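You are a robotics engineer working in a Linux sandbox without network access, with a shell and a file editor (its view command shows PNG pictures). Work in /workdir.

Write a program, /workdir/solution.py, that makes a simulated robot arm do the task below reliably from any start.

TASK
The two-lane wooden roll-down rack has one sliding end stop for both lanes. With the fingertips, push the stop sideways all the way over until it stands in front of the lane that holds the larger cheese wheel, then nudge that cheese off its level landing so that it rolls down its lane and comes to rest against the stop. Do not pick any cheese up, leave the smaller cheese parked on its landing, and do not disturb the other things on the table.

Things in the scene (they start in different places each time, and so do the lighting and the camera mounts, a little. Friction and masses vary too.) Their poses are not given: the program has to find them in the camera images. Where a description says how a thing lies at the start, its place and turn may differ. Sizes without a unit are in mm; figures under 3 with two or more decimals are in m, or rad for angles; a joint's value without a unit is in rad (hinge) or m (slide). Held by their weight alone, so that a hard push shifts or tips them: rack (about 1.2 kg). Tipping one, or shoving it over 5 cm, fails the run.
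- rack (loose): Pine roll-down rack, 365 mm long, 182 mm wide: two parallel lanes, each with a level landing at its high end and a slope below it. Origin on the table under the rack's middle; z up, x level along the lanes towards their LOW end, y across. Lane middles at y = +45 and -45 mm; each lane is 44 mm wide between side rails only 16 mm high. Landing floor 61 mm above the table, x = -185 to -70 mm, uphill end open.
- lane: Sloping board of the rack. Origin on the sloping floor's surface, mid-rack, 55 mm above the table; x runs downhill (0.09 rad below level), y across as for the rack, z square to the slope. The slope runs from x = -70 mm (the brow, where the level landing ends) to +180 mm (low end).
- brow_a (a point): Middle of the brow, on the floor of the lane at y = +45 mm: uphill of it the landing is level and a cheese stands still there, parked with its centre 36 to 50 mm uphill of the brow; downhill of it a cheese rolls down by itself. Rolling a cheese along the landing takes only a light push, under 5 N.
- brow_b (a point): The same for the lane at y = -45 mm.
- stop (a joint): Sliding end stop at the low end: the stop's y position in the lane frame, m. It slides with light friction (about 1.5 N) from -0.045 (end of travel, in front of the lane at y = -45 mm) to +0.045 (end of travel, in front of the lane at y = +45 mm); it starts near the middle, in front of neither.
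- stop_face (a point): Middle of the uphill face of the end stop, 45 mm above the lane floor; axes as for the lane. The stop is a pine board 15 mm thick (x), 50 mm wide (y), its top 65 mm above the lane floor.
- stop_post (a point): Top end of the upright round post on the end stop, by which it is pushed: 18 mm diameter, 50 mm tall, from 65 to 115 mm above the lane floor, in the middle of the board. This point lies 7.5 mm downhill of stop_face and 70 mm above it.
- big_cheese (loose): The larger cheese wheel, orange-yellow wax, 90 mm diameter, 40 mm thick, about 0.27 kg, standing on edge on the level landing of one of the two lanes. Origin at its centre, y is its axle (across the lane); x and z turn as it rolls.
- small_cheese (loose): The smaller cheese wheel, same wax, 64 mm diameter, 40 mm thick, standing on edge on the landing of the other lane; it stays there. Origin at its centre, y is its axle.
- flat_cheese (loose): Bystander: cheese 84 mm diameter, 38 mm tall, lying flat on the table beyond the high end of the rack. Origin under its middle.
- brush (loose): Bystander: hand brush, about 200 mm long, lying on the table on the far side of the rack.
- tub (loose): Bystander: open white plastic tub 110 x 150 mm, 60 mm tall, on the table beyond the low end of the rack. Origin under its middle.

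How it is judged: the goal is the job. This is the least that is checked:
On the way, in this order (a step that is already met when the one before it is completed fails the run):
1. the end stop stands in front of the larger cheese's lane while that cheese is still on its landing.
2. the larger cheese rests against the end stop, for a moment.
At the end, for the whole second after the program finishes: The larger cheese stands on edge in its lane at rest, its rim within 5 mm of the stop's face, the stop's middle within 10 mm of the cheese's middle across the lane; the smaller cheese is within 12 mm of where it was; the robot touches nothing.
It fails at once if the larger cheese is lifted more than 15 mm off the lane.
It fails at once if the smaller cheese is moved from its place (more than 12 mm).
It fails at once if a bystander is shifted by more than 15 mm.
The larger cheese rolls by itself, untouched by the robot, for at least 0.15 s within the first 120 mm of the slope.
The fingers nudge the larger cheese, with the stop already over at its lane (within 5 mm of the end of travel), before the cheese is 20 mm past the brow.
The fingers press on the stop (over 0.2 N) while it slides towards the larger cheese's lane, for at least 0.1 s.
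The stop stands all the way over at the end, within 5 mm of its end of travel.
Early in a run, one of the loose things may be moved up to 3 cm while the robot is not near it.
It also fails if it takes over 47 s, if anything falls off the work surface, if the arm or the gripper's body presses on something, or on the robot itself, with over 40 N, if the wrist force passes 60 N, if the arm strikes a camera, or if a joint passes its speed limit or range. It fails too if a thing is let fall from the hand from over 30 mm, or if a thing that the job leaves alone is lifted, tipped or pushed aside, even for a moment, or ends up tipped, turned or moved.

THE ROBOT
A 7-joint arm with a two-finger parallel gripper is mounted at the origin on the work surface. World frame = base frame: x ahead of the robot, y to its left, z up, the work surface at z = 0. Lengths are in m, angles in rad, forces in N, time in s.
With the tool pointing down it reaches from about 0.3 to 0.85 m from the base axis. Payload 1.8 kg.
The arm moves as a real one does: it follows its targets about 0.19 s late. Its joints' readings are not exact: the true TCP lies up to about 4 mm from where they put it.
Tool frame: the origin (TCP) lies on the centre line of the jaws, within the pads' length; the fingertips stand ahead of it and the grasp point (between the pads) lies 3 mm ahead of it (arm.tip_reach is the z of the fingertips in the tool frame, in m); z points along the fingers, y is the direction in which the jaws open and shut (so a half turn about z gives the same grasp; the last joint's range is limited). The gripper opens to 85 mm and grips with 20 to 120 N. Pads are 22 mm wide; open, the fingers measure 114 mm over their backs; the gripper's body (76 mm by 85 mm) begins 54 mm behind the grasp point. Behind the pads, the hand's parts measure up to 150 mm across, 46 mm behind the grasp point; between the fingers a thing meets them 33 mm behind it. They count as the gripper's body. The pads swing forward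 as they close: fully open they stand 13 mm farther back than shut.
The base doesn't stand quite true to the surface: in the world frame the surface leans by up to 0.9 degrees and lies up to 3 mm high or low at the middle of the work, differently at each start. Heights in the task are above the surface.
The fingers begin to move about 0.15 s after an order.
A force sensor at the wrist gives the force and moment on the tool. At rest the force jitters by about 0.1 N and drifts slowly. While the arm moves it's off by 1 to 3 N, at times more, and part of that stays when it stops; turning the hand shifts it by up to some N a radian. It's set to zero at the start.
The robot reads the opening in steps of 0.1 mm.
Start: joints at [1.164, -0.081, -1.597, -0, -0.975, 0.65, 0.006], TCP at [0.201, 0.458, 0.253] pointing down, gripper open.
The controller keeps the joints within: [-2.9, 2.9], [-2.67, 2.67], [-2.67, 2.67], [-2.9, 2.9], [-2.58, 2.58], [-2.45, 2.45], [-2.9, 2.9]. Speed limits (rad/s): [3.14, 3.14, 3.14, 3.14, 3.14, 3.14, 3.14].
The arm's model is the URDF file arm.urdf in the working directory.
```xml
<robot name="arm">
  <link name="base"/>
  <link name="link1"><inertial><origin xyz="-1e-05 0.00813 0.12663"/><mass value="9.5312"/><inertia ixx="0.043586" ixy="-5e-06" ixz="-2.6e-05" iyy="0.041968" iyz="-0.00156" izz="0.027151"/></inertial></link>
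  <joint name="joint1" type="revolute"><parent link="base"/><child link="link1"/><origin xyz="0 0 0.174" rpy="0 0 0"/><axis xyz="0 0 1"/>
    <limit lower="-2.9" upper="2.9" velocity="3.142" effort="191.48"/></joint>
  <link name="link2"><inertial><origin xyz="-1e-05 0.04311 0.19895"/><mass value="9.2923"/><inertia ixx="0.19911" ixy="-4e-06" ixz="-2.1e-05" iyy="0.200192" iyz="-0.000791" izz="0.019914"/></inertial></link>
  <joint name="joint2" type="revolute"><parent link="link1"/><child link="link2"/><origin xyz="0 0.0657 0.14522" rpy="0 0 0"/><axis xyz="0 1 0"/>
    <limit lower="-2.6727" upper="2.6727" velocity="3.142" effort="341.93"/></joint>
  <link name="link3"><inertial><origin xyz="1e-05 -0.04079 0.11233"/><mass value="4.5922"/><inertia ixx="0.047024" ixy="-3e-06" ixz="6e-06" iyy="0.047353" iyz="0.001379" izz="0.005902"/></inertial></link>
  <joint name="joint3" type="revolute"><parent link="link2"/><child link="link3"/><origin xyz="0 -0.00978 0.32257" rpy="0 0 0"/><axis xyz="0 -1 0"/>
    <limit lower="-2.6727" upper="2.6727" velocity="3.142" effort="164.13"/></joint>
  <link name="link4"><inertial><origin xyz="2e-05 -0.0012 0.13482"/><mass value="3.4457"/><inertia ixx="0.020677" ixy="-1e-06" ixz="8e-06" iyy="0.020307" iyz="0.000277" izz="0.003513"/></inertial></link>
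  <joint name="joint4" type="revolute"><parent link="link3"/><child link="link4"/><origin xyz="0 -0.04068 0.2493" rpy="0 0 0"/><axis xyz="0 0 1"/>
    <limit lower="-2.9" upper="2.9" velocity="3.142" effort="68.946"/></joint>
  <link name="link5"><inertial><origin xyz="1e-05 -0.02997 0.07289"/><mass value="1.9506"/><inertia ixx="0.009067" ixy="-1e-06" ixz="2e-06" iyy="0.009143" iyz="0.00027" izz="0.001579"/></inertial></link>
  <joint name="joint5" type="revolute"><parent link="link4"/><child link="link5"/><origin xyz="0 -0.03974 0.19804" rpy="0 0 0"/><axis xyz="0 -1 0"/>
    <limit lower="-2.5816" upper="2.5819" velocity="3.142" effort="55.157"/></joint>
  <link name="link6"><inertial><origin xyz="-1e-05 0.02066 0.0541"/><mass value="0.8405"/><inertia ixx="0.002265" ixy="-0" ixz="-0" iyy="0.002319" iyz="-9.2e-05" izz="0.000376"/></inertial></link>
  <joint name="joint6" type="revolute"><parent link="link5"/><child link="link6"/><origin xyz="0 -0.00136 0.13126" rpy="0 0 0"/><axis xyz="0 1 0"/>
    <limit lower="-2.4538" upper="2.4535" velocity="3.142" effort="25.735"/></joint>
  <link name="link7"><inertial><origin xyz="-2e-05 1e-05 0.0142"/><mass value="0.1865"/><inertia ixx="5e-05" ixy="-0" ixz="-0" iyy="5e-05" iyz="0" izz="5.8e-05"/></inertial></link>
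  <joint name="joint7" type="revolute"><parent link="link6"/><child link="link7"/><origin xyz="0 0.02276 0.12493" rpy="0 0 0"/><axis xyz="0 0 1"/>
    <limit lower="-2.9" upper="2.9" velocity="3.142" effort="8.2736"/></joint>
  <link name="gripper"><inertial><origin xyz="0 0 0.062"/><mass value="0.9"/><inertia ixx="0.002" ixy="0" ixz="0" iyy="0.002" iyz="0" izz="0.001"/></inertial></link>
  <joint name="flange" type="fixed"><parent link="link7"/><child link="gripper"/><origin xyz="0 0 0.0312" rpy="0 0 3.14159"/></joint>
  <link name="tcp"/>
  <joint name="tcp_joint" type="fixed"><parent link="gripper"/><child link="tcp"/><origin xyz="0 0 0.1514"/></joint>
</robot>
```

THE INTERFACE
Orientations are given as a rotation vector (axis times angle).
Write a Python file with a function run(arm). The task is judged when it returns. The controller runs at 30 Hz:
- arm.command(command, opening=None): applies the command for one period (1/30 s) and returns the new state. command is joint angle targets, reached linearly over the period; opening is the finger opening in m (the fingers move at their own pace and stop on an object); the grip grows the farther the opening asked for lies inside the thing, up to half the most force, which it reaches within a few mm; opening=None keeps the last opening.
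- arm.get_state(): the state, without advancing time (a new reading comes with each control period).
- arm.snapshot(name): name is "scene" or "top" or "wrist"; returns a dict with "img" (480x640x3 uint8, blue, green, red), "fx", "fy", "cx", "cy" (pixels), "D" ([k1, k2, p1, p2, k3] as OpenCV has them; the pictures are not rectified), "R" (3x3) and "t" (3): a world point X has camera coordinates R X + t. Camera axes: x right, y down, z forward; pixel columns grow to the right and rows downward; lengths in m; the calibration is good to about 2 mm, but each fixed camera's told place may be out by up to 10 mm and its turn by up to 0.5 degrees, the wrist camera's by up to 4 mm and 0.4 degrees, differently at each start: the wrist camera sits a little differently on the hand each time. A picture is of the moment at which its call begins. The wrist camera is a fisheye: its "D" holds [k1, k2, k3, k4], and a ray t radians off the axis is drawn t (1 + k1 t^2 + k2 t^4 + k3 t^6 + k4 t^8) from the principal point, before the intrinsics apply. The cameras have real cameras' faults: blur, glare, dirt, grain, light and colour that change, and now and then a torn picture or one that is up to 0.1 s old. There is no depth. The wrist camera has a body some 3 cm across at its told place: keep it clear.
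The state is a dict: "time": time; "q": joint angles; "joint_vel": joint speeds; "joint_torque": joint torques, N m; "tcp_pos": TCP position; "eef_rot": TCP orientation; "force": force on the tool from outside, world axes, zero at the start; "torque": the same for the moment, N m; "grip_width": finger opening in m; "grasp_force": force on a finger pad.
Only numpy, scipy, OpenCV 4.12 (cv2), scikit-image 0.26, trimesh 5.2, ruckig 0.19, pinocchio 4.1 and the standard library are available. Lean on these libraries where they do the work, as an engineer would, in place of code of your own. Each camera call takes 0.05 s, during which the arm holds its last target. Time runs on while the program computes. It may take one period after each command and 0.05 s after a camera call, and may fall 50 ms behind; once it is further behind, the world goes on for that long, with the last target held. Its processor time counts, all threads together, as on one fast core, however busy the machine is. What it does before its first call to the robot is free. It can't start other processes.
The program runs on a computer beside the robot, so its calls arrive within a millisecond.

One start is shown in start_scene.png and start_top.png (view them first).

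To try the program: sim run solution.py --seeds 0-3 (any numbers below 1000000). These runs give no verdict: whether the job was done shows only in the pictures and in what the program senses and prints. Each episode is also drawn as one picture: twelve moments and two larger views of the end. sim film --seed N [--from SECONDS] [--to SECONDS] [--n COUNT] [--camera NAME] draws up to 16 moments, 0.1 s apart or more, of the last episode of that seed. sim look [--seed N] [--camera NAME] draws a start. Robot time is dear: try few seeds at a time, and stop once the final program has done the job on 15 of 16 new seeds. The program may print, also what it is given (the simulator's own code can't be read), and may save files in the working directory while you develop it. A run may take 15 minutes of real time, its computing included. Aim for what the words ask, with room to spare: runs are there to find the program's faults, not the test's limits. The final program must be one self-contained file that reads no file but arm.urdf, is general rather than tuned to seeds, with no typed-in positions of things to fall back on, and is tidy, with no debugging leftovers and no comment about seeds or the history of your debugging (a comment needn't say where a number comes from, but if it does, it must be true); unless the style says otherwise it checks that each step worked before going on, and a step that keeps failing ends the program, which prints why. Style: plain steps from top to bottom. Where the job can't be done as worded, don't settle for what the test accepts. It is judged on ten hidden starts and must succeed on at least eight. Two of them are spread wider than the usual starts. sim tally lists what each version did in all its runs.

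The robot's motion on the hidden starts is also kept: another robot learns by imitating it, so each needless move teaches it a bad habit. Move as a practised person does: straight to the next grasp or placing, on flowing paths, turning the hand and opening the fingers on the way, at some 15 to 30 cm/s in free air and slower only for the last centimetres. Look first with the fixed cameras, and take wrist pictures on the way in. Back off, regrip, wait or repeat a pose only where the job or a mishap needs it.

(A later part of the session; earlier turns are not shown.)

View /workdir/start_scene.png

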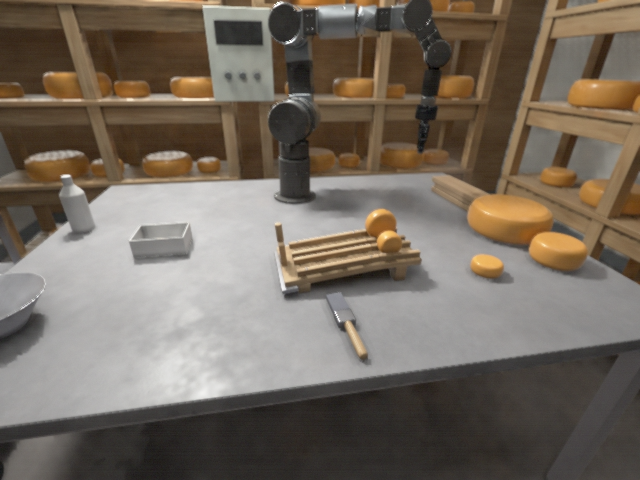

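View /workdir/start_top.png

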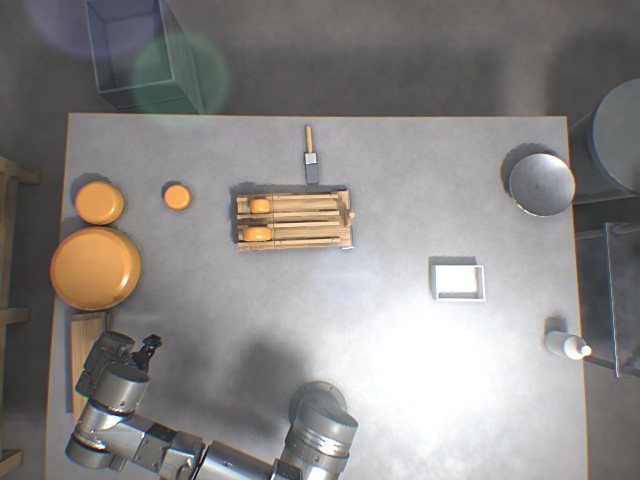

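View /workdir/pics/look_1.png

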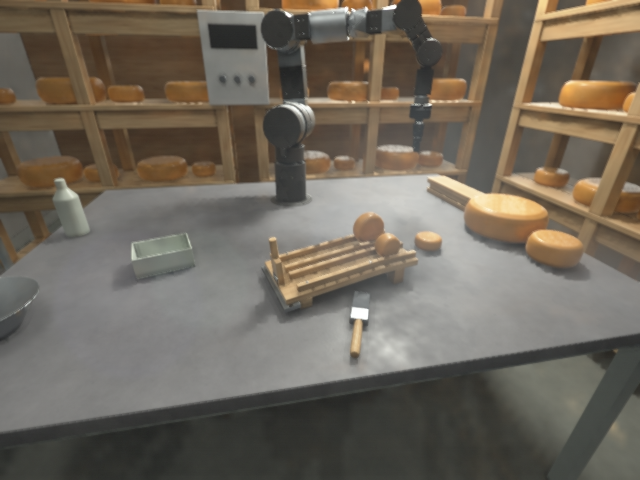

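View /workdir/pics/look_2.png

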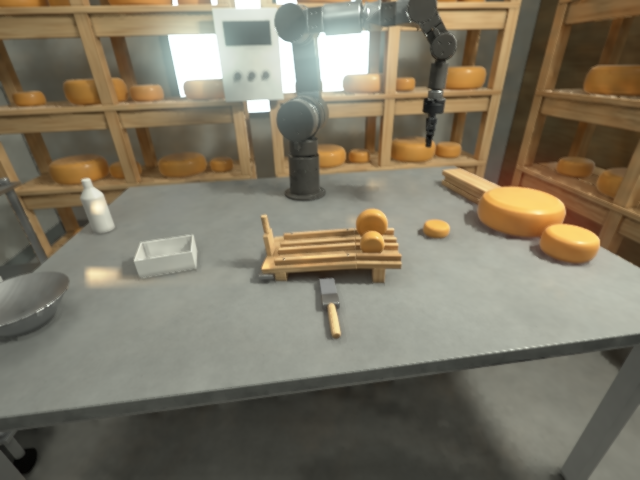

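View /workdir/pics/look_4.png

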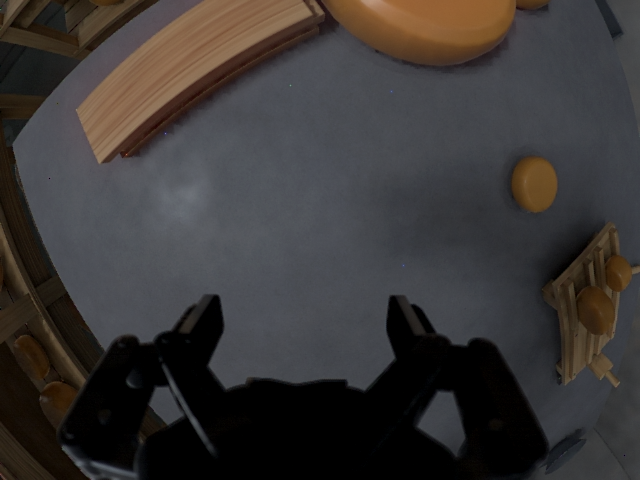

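```bash
cd /workdir; mkdir -p data dev; cat > dev/cap.py <<'E'
import pickle, time, os, numpy as np
def run(arm):
    d={'state':arm.get_state(),'tip':arm.tip_reach}
    for n in ('top','scene','wrist'):
        d[n]=[arm.snapshot(n) for _ in range(2)]
    k=len(os.listdir('/workdir/data'))
    pickle.dump(d,open('/workdir/data/cap_%d.pkl'%time.time_ns(),'wb'))
    np.set_printoptions(precision=4,suppress=True)
    print(d['tip'],[a for a in dir(arm) if a[0]!='_'])
    print(d['state'])
    for n in ('top','scene','wrist'):
        s=d[n][0]; print(n,{k:v for k,v in s.items() if k!='img'}, 'pos',-np.array(s['R']).T@s['t'])
E
time sim run dev/cap.py --seeds 0-1; ls data pics
```

```text
seed 0: ran (1.6 s)
  peaks (forces smoothed over 0.04 s; joint_speed as a share of its limit): {'wrist_N': 0.91, 'joint_speed': 0.01}
  printed:
    0.022 ['IKError', 'command', 'get_state', 'snapshot', 'tip_reach']
    {'time': 0.0, 'q': array([ 1.1642, -0.0757, -1.609 ,  0.0013, -0.9773,  0.6504,  0.0062]), 'joint_vel': array([-0.0017,  0.0196, -0.0334,  0.0047, -0.0106,  0.0088,  0.0001]), 'joint_torque': array([ -0.0486, -33.987 ,  36.9604,  -1.7808,   2.1506,   0.0285,
             0.0039]), 'tcp_pos': array([0.1978, 0.4528, 0.2442]), 'eef_rot': array([ 2.6214,  1.7138, -0.0264]), 'force': array([0., 0., 0.]), 'torque': array([-0.0024, -0.0015, -0.0036]), 'grasp_force': 0.0, 'grip_width': 0.085422}
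    top {'fx': 479.2, 'fy': 479.2, 'cx': 321.4, 'cy': 210.7, 'D': array([ 0.16, -0.22,  0.  ,  0.  ,  0.  ]), 'R': array([[-0.0102, -0.9999, -0.0077],
           [-0.9896,  0.0112, -0.1434],
           [ 0.1435,  0.0062, -0.9896]]), 't': array([-0.0073,  0.6435,  1.5295])} pos [ 0.4173 -0.0238  1.6059]
    scene {'fx': 327.9555555555555, 'fy': 327.9555555555555, 'cx': 319.5, 'cy': 239.5, 'D': array([-0.0058,  0.0002,  0.    ,  0.    ,  0.    ]), 'R': array([[ 0.1503,  0.9885,  0.0163],
           [ 0.4768, -0.0581, -0.8771],
           [-0.8661,  0.1396, -0.4801]]), 't': array([-0.0943, -0.1957,  1.4571])} pos [ 1.3694 -0.1216  0.5294]
    wrist {'fx': 298.56, 'fy': 298.7, 'cx': 316.316, 'cy': 240.844, 'D': array([-0.0221, -0.0004, -0.0007, -0.0003]), 'R': array([[ 0.9154, -0.4026, -0.0021],
           [-0.3813, -0.8686,  0.3164],
           [-0.1291, -0.2888, -0.9486]]), 't': array([-0.0011,  0.427 ,  0.524 ])} pos [0.2315 0.5218 0.362 ]
seed 1: ran (1.6 s)
  peaks (forces smoothed over 0.04 s; joint_speed as a share of its limit): {'wrist_N': 0.13, 'joint_speed': 0.0}
  printed:
    0.022 ['IKError', 'command', 'get_state', 'snapshot', 'tip_reach']
    {'time': 0.0, 'q': array([ 1.1643, -0.0756, -1.5973,  0.0014, -0.9775,  0.6506,  0.0062]), 'joint_vel': array([0.0001, 0.0001, 0.0018, 0.0011, 0.    , 0.002 , 0.    ]), 'joint_torque': array([ -0.4377, -33.599 ,  46.9657,  -1.8172,   2.3261,  -0.0459,
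             0.0038]), 'tcp_pos': array([0.1995, 0.4569, 0.2502]), 'eef_rot': array([ 2.6266,  1.7174, -0.0118]), 'force': array([0., 0., 0.]), 'torque': array([ 0.0035, -0.0081,  0.0024]), 'grasp_force': 0.0, 'grip_width': 0.085422}
    top {'fx': 479.2, 'fy': 479.2, 'cx': 321.4, 'cy': 210.7, 'D': array([ 0.16, -0.22,  0.  ,  0.  ,  0.  ]), 'R': array([[-0.0199, -0.9998, -0.0064],
           [-0.9902,  0.0206, -0.1381],
           [ 0.1382,  0.0036, -0.9904]]), 't': array([0.0216, 0.6348, 1.5509])} pos [0.4146 0.003  1.6238]
    scene {'fx': 327.9555555555555, 'fy': 327.9555555555555, 'cx': 319.5, 'cy': 239.5, 'D': array([-0.0058,  0.0002,  0.    ,  0.    ,  0.    ]), 'R': array([[ 0.1853,  0.9827,  0.0074],
           [ 0.4339, -0.0751, -0.8978],
           [-0.8817,  0.1696, -0.4403]]), 't': array([-0.1246, -0.1814,  1.4495])} pos [ 1.3797 -0.137   0.4763]
    wrist {'fx': 298.56, 'fy': 298.7, 'cx': 316.316, 'cy': 240.844, 'D': array([-0.0221, -0.0004, -0.0007, -0.0003]), 'R': array([[ 0.9155, -0.4024, -0.0022],
           [-0.3826, -0.8721,  0.3051],
           [-0.1247, -0.2784, -0.9523]]), 't': array([-0.0011,  0.4341,  0.5268])} pos [0.2327 0.5248 0.3693]
2 run
data:
cap_1799214792281028290.pkl
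cap_1799214794088657050.pkl

pics:
look_1.png
look_2.png
look_3.png
look_4.png

real	0m6.940s
user	0m0.031s
sys	0m0.007s
```

```bash
cd /workdir; sed -i '/print(/d; /np.set_print/d; /for n in (.top.,.scene.,.wrist.):$/{x;s/^/x/;/xx/{x;d};x}' dev/cap.py; cat dev/cap.py; sim run dev/cap.py --seeds 2-15 | grep -c ran
cat > dev/sheet.py <<'E'
import pickle,glob,cv2,numpy as np
F=sorted(glob.glob('/workdir/data/cap_*.pkl'))
D=[pickle.load(open(f,'rb')) for f in F]
cv2.imwrite('/workdir/pics/tops.png',np.vstack([np.hstack([d['top'][0]['img'][90:350,120:520] for d in D[i:i+4]]) for i in range(0,16,4)]))
cv2.imwrite('/workdir/pics/scenes.png',np.vstack([np.hstack([d['scene'][0]['img'][150:390,120:520] for d in D[i:i+4]]) for i in range(0,16,4)]))
E
python3 dev/sheet.py
```

```text
import pickle, time, os, numpy as np
def run(arm):
    d={'state':arm.get_state(),'tip':arm.tip_reach}
    for n in ('top','scene','wrist'):
        d[n]=[arm.snapshot(n) for _ in range(2)]
    k=len(os.listdir('/workdir/data'))
    pickle.dump(d,open('/workdir/data/cap_%d.pkl'%time.time_ns(),'wb'))
14
```

View /workdir/pics/tops.png

View /workdir/pics/scenes.png

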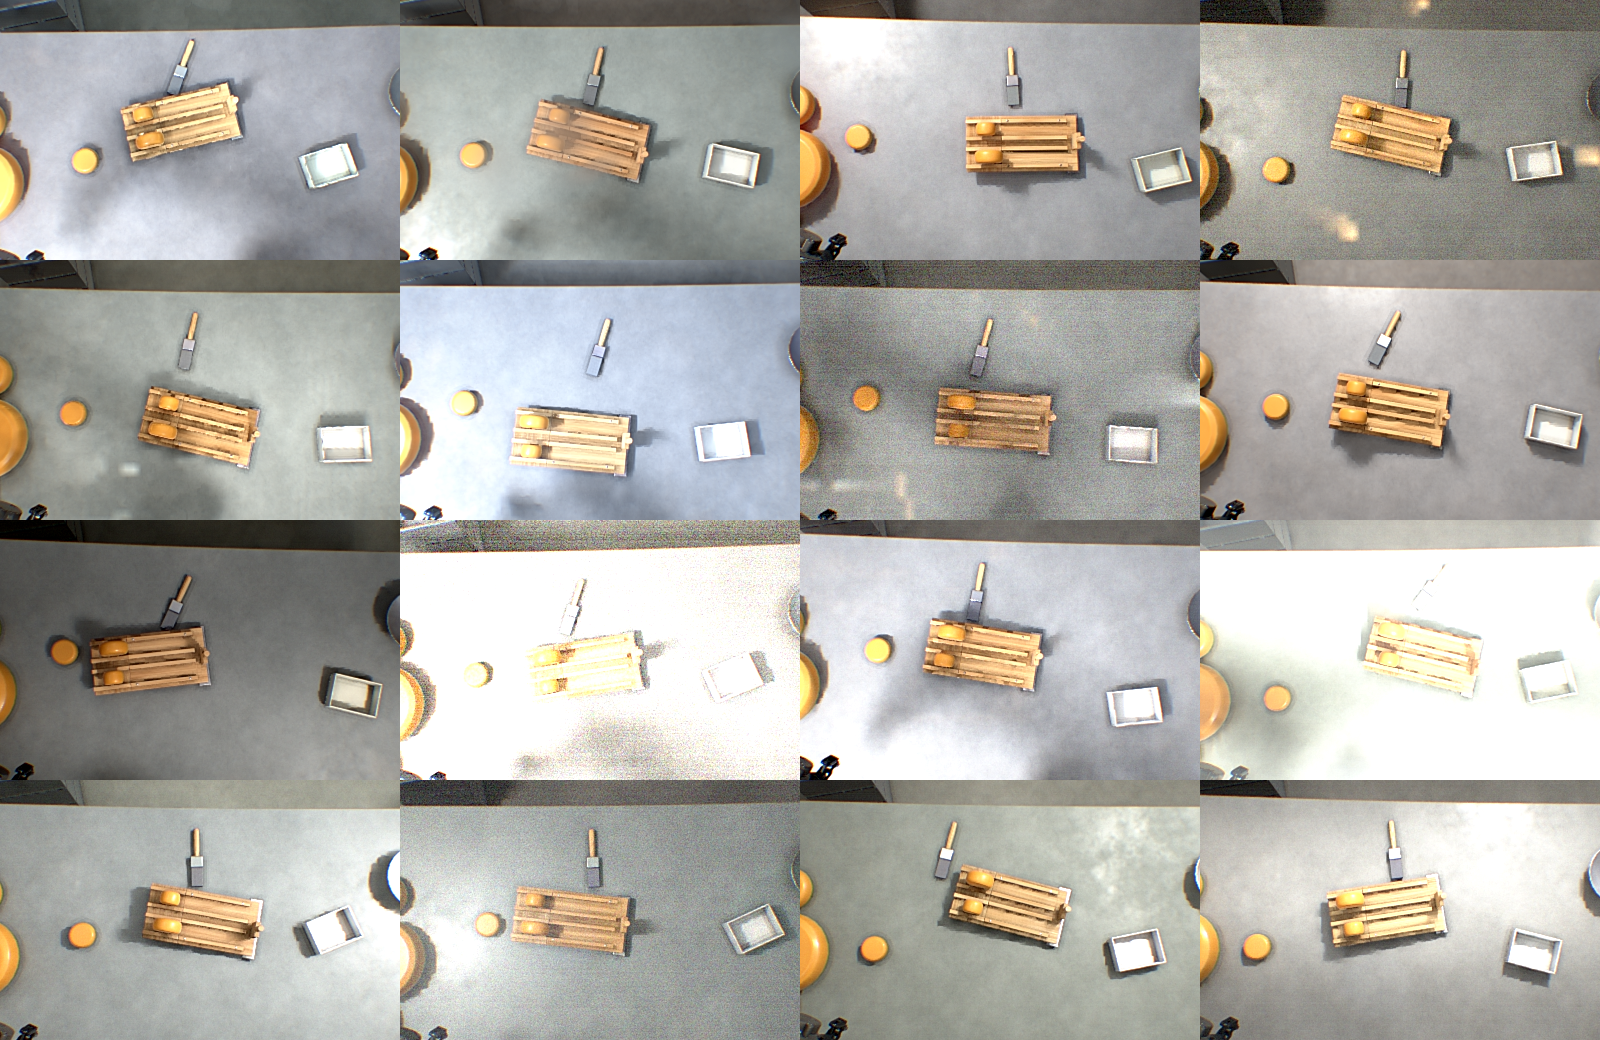

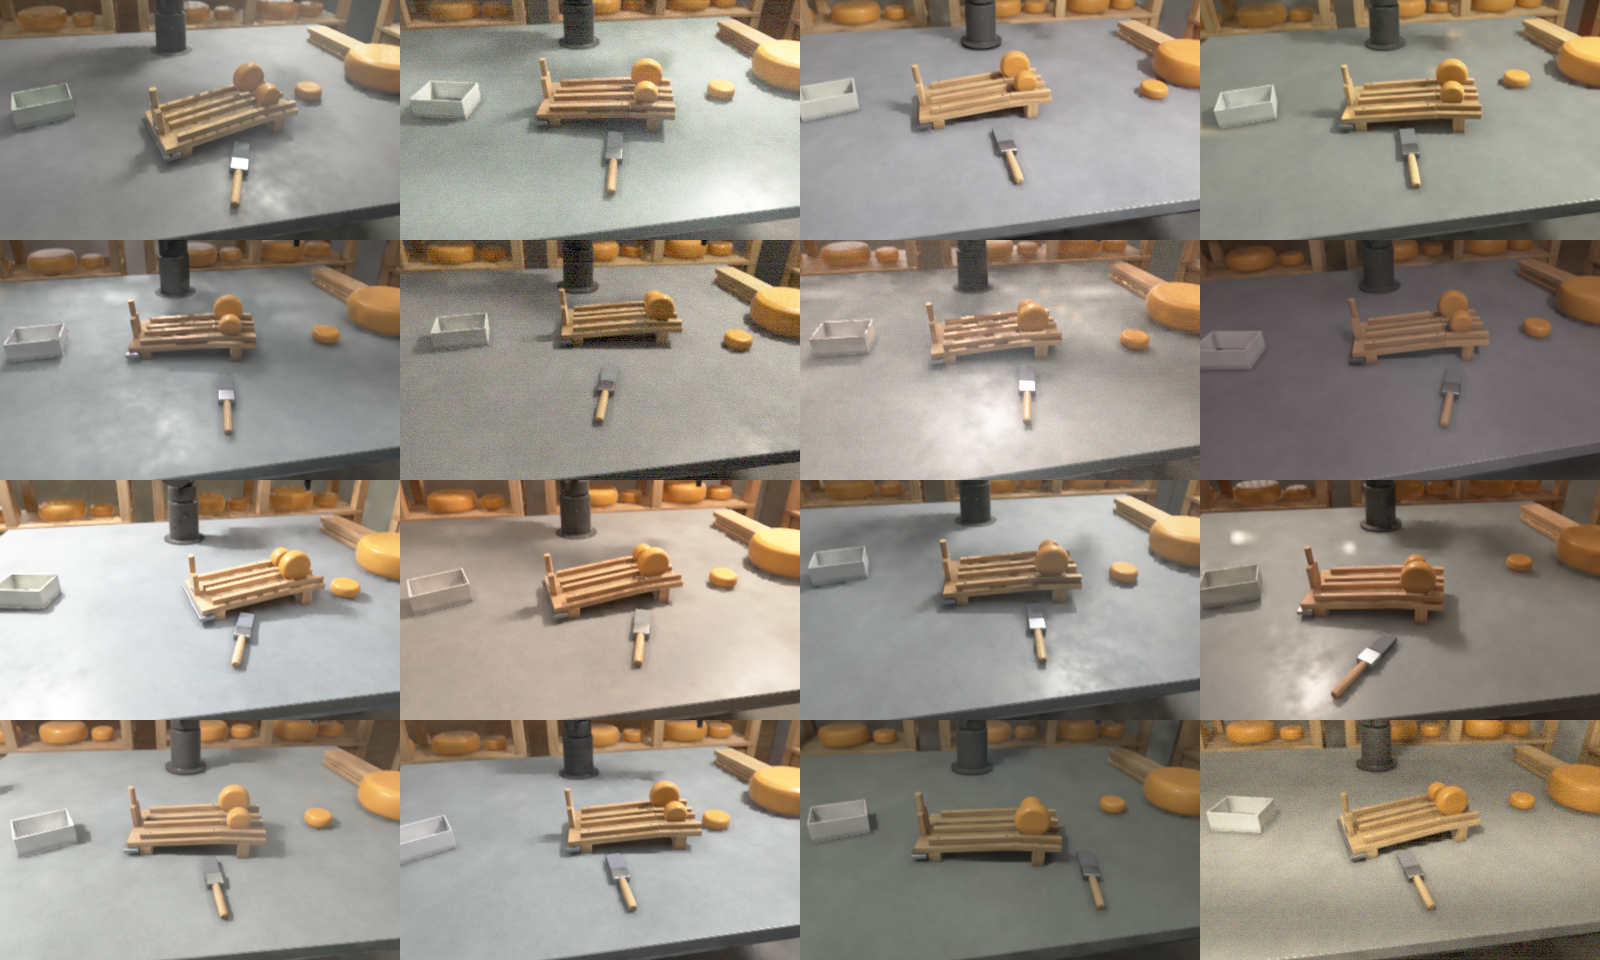

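```bash
cd /workdir; cat > dev/explore.py <<'E'
import pickle, time, numpy as np, cv2, pinocchio as pin
from scipy.spatial.transform import Rotation as Rot
model=pin.buildModelFromUrdf('arm.urdf'); data=model.createData(); TCP=model.getFrameId('tcp')
def fk(q):
    pin.framesForwardKinematics(model,data,q); M=data.oMf[TCP]; return M.translation.copy(),M.rotation.copy()
def ik(q,p,R,rest):
    q=q.copy()
    for i in range(4):
        p0,R0=fk(q); e=np.r_[p-p0,pin.log3(R@R0.T)]
        J=pin.computeFrameJacobian(model,data,q,TCP,pin.LOCAL_WORLD_ALIGNED)
        Ji=J.T@np.linalg.inv(J@J.T+1e-6*np.eye(6))
        q+=Ji@e
        if i==0:
            d=(rest-q)*np.array([0,0,0,1,1,1,0]); q+=0.05*(d-Ji@J@d)
    return q
def down(a):
    x=np.array([np.cos(a),np.sin(a),0]); z=np.array([0,0,-1.]); return np.c_[x,np.cross(z,x),z]
def run(arm):
    s=arm.get_state(); q=np.array(s['q']); rest=q.copy()
    out={'snaps':[],'log':[]}
    for n in ('top','scene','wrist'): out[n]=arm.snapshot(n)
    t=out['top']; hsv=cv2.cvtColor(cv2.GaussianBlur(t['img'],(0,0),1.2),cv2.COLOR_BGR2HSV)
    m=((hsv[...,1]>60)&(hsv[...,0]<30)).astype(np.uint8); m[:,:190]=0; m[:,450:]=0; m[:130]=0; m[330:]=0
    m=cv2.morphologyEx(m,cv2.MORPH_CLOSE,np.ones((5,5)))
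    c=max(cv2.findContours(m,0,1)[0],key=cv2.contourArea)[:,0].astype(float)
    K=np.array([[t['fx'],0,t['cx']],[0,t['fy'],t['cy']],[0,0,1]]); u=cv2.undistortPoints(c[:,None],K,np.array(t['D']))[:,0]
    R=np.array(t['R']); o=-R.T@t['t']; d=np.c_[u,np.ones(len(u))]@R; P=o+d*((0.06-o[2])/d[:,2])[:,None]
    (cx,cy),(w,h),a=cv2.minAreaRect(P[:,:2].astype(np.float32)); a=np.radians(a+(90 if h>w else 0))
    if np.sin(a)>0: a-=np.pi
    print(cx,cy,w,h,a); out['rough']=(cx,cy,a)
    Rr=Rot.from_euler('z',a).as_matrix(); W=lambda x,y,z: np.array([cx,cy,0])+Rr@[x,y,z]
    p,R0=fk(q); yaw=np.arctan2(R0[1,0],R0[0,0]); print(yaw,R0)
    y0=a+np.pi/2
    def go(p1,y1,T,op=0.0):
        nonlocal p,yaw,q
        n=int(T*30)
        for i in range(1,n+1):
            u=i/n; u=u**3*(10-15*u+6*u*u)
            q=ik(q,p+(p1-p)*u,down(yaw+(y1-yaw)*u),rest); s=arm.command(q,op); out['log'].append((q.copy(),s))
        p,yaw=p1,y1
        for i in range(15): s=arm.command(q); out['log'].append((q.copy(),s))
        out['snaps'].append((s,arm.snapshot('wrist'),arm.snapshot('scene'),arm.snapshot('top')))
    go(W(-0.12,-0.06,0.24),y0,2.2)
    go(W(0.0,-0.06,0.28),y0,1.0)
    go(W(0.17,-0.05,0.21),y0,1.2)
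    go(W(0.26,-0.14,0.12),y0,1.2)
    go(W(0.24,0,0.22),y0+np.pi/2,1.8)
    go(W(0.0,0.04,0.22),y0,1.8)
    go(W(-0.24,-0.0,0.21),y0,1.5)
    go(W(-0.1,-0.2,0.20),y0,1.5)
    pickle.dump(out,open('/workdir/data/exp_%d.pkl'%time.time_ns(),'wb'))
E
sim run dev/explore.py --seeds 2; python3 - <<'E'
import pickle,glob,cv2,numpy as np
d=pickle.load(open(sorted(glob.glob('/workdir/data/exp_*'))[-1],'rb'))
S=[s[1]['img'] for s in d['snaps']]
for k in (0,1): cv2.imwrite(f'/workdir/pics/w{k}.png',np.vstack([np.hstack(S[4*k:4*k+2]),np.hstack(S[4*k+2:4*k+4])]))
E
```

```text
seed 2: ran (18.85 s)
  peaks (forces smoothed over 0.04 s; joint_speed as a share of its limit): {'wrist_N': 1.42, 'joint_speed': 0.63}
  printed:
    0.6040946245193481 0.014198586344718933 0.39429596066474915 0.1936938613653183 -1.7849518958505828
    1.158035752939175 [[ 0.40106439  0.91600687 -0.00887507]
     [ 0.91584522 -0.40116075 -0.01725054]
     [-0.01936194 -0.00120962 -0.99981181]]
seed 2 drawn, picture: /workdir/pics/film_17_2.png
1 run
```

View /workdir/pics/w0.png

View /workdir/pics/w1.png

View /workdir/pics/film_17_2.png

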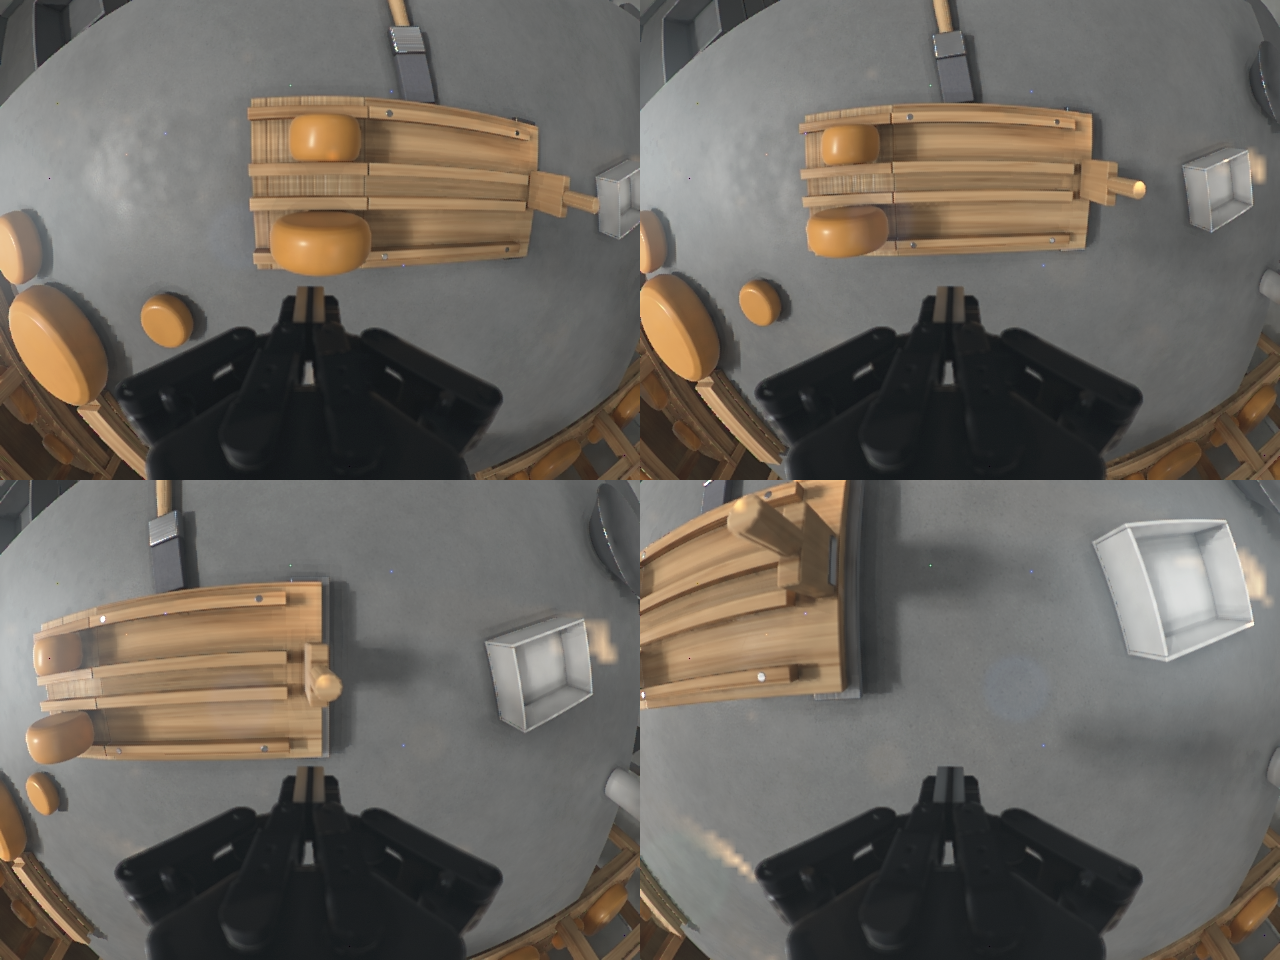

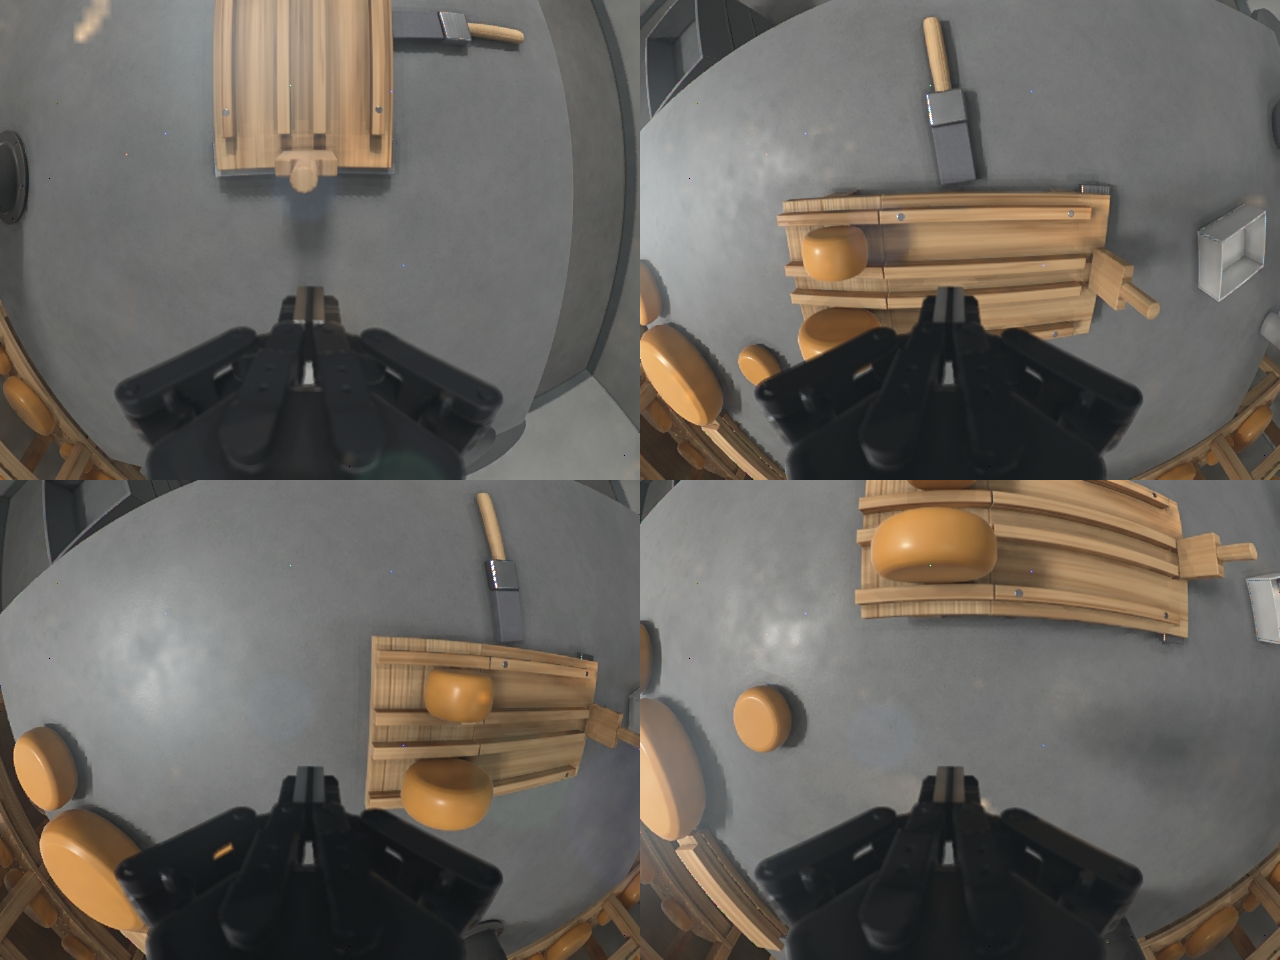

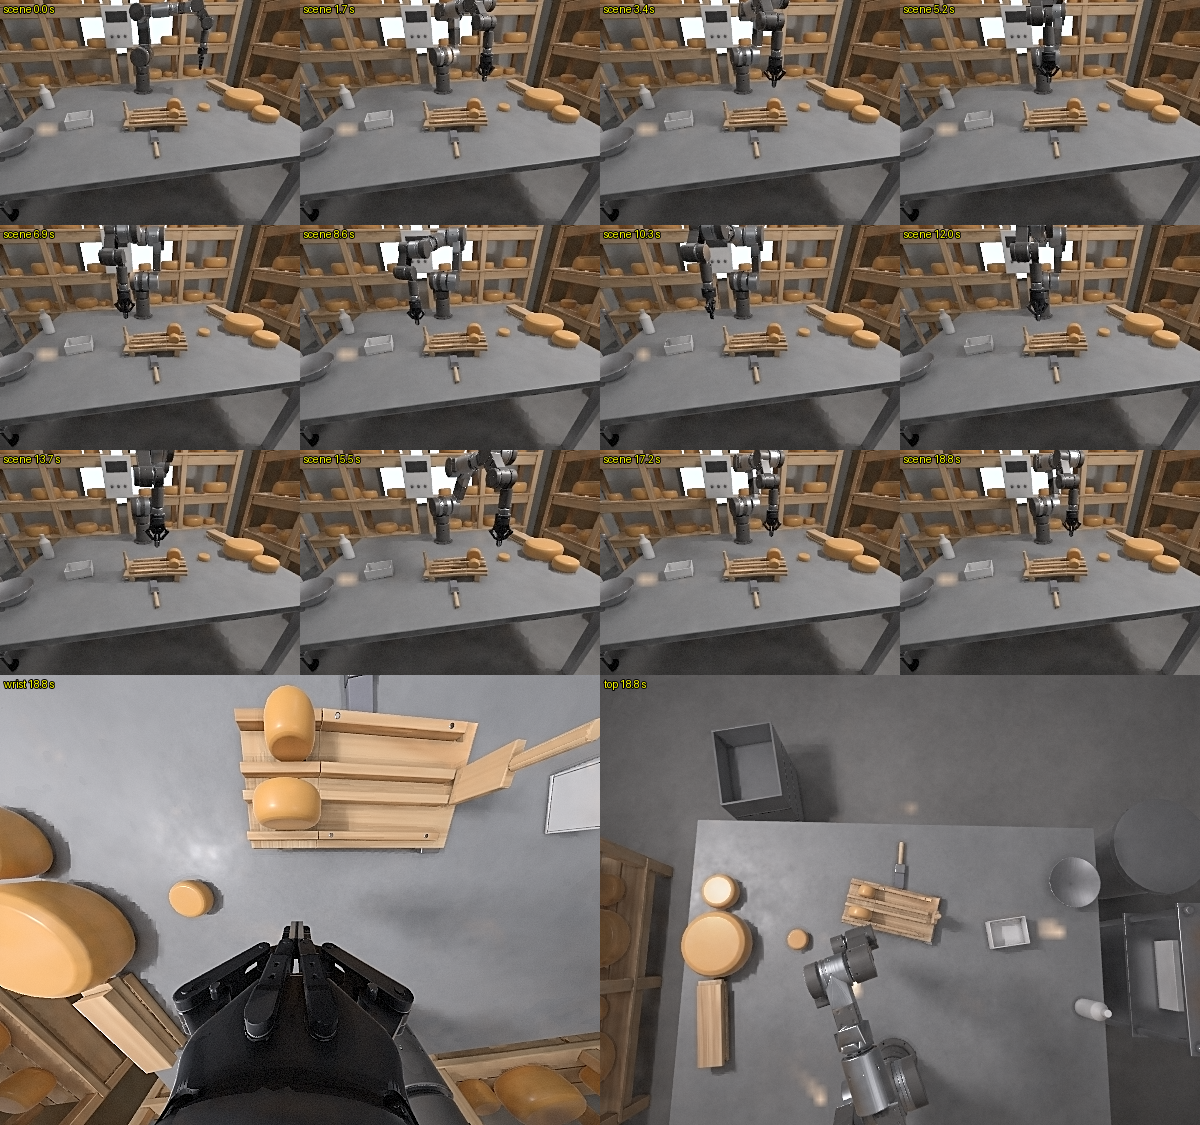

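```bash
cd /workdir; python3 -c "import matplotlib; print(matplotlib.__version__)"; cat > dev/an1.py <<'E'
import pickle,glob,cv2,numpy as np,sys
sys.path.insert(0,'dev')
from explore import fk
from scipy.spatial.transform import Rotation as Rot
np.set_printoptions(precision=4,suppress=True,linewidth=200)
d=pickle.load(open(sorted(glob.glob('/workdir/data/exp_*'))[0],'rb'))
L=d['log']
for i in list(range(0,130,3)):
    q,s=L[i]; print('%.3f'%s['time'],fk(q)[0],s['tcp_pos'],np.round(s['force'],2),s['grip_width'])
for s,w,_,_ in d['snaps']:
    R=Rot.from_rotvec(s['eef_rot']).as_matrix(); c=-w['R'].T@w['t']
    print(R.T@(c-s['tcp_pos']),Rot.from_matrix(R.T@w['R'].T).as_rotvec(), s['force'],s['q'],fk(s['q'])[0]-s['tcp_pos'])
for k in range(len(L)-1):
    if L[k+1][1]['time']-L[k][1]['time']>0.1: print(fk(L[k][0])[0]-L[k][1]['tcp_pos'], L[k][0]-L[k][1]['q'])
E
python3 dev/an1.py
python3 - <<'E'
import pickle,glob,cv2,numpy as np
d=pickle.load(open(sorted(glob.glob('/workdir/data/exp_*'))[-1],'rb'))
S=[s[1]['img'] for s in d['snaps']]
z=lambda im,k:cv2.resize(im,None,fx=k,fy=k,interpolation=cv2.INTER_CUBIC)
cv2.imwrite('/workdir/pics/z0.png',z(S[0][70:350,230:630],4))
cv2.imwrite('/workdir/pics/z3.png',z(S[3][0:260,0:300],4))
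E
```

View /workdir/pics/z0.png

View /workdir/pics/z3.png

```text
0.183 [0.1978 0.4528 0.2442] [0.1978 0.4529 0.2443] [-0.23  0.16  0.25] 0.085422
0.283 [0.1985 0.4522 0.2442] [0.1977 0.4524 0.2428] [ 0.27  0.29 -0.25] 0.085422
0.383 [0.2015 0.4497 0.2441] [0.1969 0.451  0.2417] [-0.24 -0.28 -0.58] 0.075486
0.483 [0.208  0.4444 0.2441] [0.1976 0.4502 0.2424] [-0.59  0.47 -0.23] 0.061548
0.583 [0.2185 0.4356 0.2439] [0.2023 0.4473 0.2432] [-0.24  0.39 -0.01] 0.046506
0.683 [0.2335 0.4233 0.2438] [0.2107 0.4417 0.2436] [-0.36  0.41  0.16] 0.030912
0.783 [0.2528 0.4073 0.2436] [0.2234 0.4328 0.2439] [-0.98 -0.14  0.31] 0.014903999999999999
0.883 [0.2761 0.388  0.2433] [0.24   0.4205 0.2441] [0.24 0.11 0.52] 0.00069
0.983 [0.3028 0.3659 0.243 ] [0.2603 0.404  0.2439] [-1.15  0.47  0.88] 0.0
1.083 [0.3322 0.3417 0.2427] [0.2843 0.3846 0.2438] [-0.31 -0.53 -0.46] 0.0
1.183 [0.3632 0.316  0.2423] [0.3113 0.3622 0.2435] [-1.45 -0.65 -0.79] 0.0
1.283 [0.395  0.2897 0.242 ] [0.3393 0.3365 0.2431] [-0.7  -1.79  0.21] 0.0
1.383 [0.4264 0.2638 0.2416] [0.3689 0.3104 0.2409] [-0.6  -1.01 -1.99] 0.0
1.483 [0.4564 0.239  0.2413] [0.4001 0.2849 0.2407] [ 0.55 -0.35 -1.51] 0.0
1.583 [0.4841 0.2161 0.241 ] [0.4306 0.2597 0.2403] [-0.36  0.9  -0.24] 0.0
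1.683 [0.5086 0.1958 0.2407] [0.4595 0.2355 0.2398] [-0.05 -0.73 -0.86] 0.0
1.783 [0.5293 0.1787 0.2405] [0.4859 0.2132 0.2393] [-0.02 -0.3  -0.75] 0.0
1.883 [0.5457 0.1651 0.2403] [0.5092 0.1935 0.2387] [ 0.04 -0.66  0.57] 0.0
1.983 [0.5577 0.1552 0.2401] [0.5286 0.177  0.2381] [-0.91 -0.17 -0.56] 0.0
2.083 [0.5655 0.1488 0.2401] [0.5439 0.1639 0.2377] [ 0.15 -0.55 -0.31] 0.0
2.183 [0.5695 0.1454 0.24  ] [0.5551 0.1545 0.2378] [ 0.02  0.41 -0.39] 0.0
2.283 [0.5709 0.1443 0.24  ] [0.564  0.1492 0.2389] [ 0.41 -0.71 -0.24] 0.0
2.383 [0.571  0.1442 0.24  ] [0.5691 0.1467 0.2399] [-0.14 -0.38 -0.12] 0.0
2.483 [0.571  0.1442 0.24  ] [0.5696 0.1454 0.2401] [-0.69 -0.34 -0.36] 0.0
2.583 [0.571  0.1442 0.24  ] [0.5703 0.1451 0.2401] [-0.68 -0.2  -0.35] 0.0
2.683 [0.571  0.1442 0.24  ] [0.5706 0.1449 0.2402] [-0.77 -0.2  -0.2 ] 0.0
2.783 [0.571  0.1442 0.24  ] [0.5707 0.1447 0.2402] [-0.56 -0.22 -0.29] 0.0
3.033 [0.571  0.1442 0.24  ] [0.5709 0.1442 0.24  ] [-0.62 -0.29 -0.27] 0.0
3.133 [0.5705 0.142  0.2408] [0.5709 0.1441 0.24  ] [-0.56 -0.17 -0.27] 0.0
3.233 [0.5688 0.134  0.2435] [0.5706 0.1431 0.2401] [-0.51 -0.34 -0.13] 0.0
3.333 [0.5656 0.1196 0.2484] [0.5697 0.1386 0.2396] [ 0.14  0.19 -0.74] 0.0
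3.433 [0.5614 0.1001 0.2551] [0.569  0.1287 0.2448] [-0.42  0.89 -0.41] 0.0
3.533 [0.5566 0.0783 0.2625] [0.5669 0.1132 0.2529] [0.76 0.65 0.32] 0.0
3.633 [0.5521 0.0576 0.2695] [0.5614 0.0933 0.259 ] [-0.86 -0.55 -0.32] 0.0
3.733 [0.5486 0.0412 0.2751] [0.5575 0.0728 0.2662] [-0.84 -0.9  -0.22] 0.0
3.833 [0.5464 0.0311 0.2786] [0.5543 0.0542 0.273 ] [-0.98 -0.52  0.55] 0.0
3.933 [0.5455 0.0273 0.2799] [0.5511 0.0402 0.2776] [-0.14 -0.58  0.45] 0.0
4.033 [0.5455 0.0269 0.28  ] [0.5481 0.0321 0.2793] [-0.06 -0.94 -0.4 ] 0.0
4.133 [0.5455 0.0269 0.28  ] [0.5467 0.0289 0.2796] [-0.72 -0.54 -0.05] 0.0
4.233 [0.5455 0.0269 0.28  ] [0.546  0.0279 0.2796] [-0.72 -0.23 -0.02] 0.0
4.333 [0.5455 0.0269 0.28  ] [0.5457 0.0276 0.2796] [-0.28 -0.21 -0.1 ] 0.0
4.433 [0.5455 0.0269 0.28  ] [0.5456 0.0274 0.2798] [-0.32 -0.18 -0.12] 0.0
4.683 [0.5455 0.0269 0.28  ] [0.5455 0.027  0.2799] [-0.36 -0.23 -0.  ] 0.0
4.783 [0.5452 0.025  0.2792] [0.5455 0.0269 0.28  ] [-0.26 -0.05 -0.01] 0.0
[ 0.0745  0.0032 -0.1196] [-0.2362 -0.2379  1.5592] [-0.6443 -0.1864 -0.151 ] [ 0.2532  0.1842 -1.3567  0.0003 -0.9205  0.6802  0.4668] [-0.  0. -0.]
[ 0.0745  0.0032 -0.1196] [-0.2362 -0.2379  1.5592] [-0.3604  0.0571  0.0031] [ 0.0558  0.0607 -1.401  -0.0002 -1.0054  0.6744  0.2693] [ 0.  0. -0.]
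[ 0.0745  0.0032 -0.1196] [-0.2362 -0.2379  1.5592] [-0.4483 -0.1371 -0.0797] [-0.2592  0.0555 -1.5475 -0.0002 -0.9496  0.589  -0.0458] [0. 0. 0.]
[ 0.0745  0.0032 -0.1196] [-0.2362 -0.2379  1.5592] [-0.3864 -0.2714  0.0874] [-0.4644 -0.1033 -1.8882 -0.0002 -0.8925  0.4626 -0.2506] [-0.  0.  0.]
[ 0.0745  0.0032 -0.1196] [-0.2362 -0.2379  1.5592] [-0.0452 -0.08   -0.2822] [-0.3741  0.2094 -1.3702 -0.0002 -0.8984  0.6641 -1.7304] [-0.  0.  0.]
[ 0.0745  0.0032 -0.1196] [-0.2362 -0.2378  1.5592] [-0.52   -0.4126 -0.0789] [ 0.0133  0.3655 -1.1815 -0.0002 -0.933   0.6624  0.2275] [ 0. -0. -0.]
[ 0.0745  0.0032 -0.1196] [-0.2362 -0.2379  1.5592] [-0.6774 -0.3075 -0.2415] [ 0.3666  0.5553 -0.959  -0.0002 -0.9328  0.6948  0.5814] [ 0. -0.  0.]
[ 0.0745  0.0032 -0.1196] [-0.2362 -0.2379  1.5592] [-0.5746 -0.1601 -0.1887] [ 0.3517 -0.1632 -1.7662  0.0003 -1.0439  0.4945  0.566 ] [ 0.  0. -0.]
[ 0.0002 -0.0004 -0.0001] [-0.0005  0.0005  0.0004 -0.0003 -0.0005 -0.0006  0.    ]
[-0.0001 -0.0003  0.0002] [-0.0007 -0.0004 -0.0001  0.0002 -0.      0.0003 -0.0001]
[-0.0001 -0.0004 -0.0002] [-0.0008  0.0003 -0.0002  0.0002  0.0003 -0.0001 -0.0001]
[-0.0006  0.0001 -0.0001] [-0.0005 -0.0002 -0.0005  0.0002  0.0001  0.0014 -0.    ]
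[0.0003 0.0001 0.0002] [ 0.0002  0.0004  0.0009  0.0002 -0.0007 -0.0008 -0.0001]
[ 0.0003  0.0003 -0.    ] [ 0.0003  0.0002  0.0002  0.0002 -0.     -0.0008  0.0003]
[-0.0001  0.0006 -0.0002] [ 0.0007  0.0004  0.0003  0.0002 -0.0007 -0.0011  0.    ]
Traceback (most recent call last):
  File "<string>", line 1, in <module>
    import matplotlib; print(matplotlib.__version__)
    ^^^^^^^^^^^^^^^^^
ModuleNotFoundError: No module named 'matplotlib'
```

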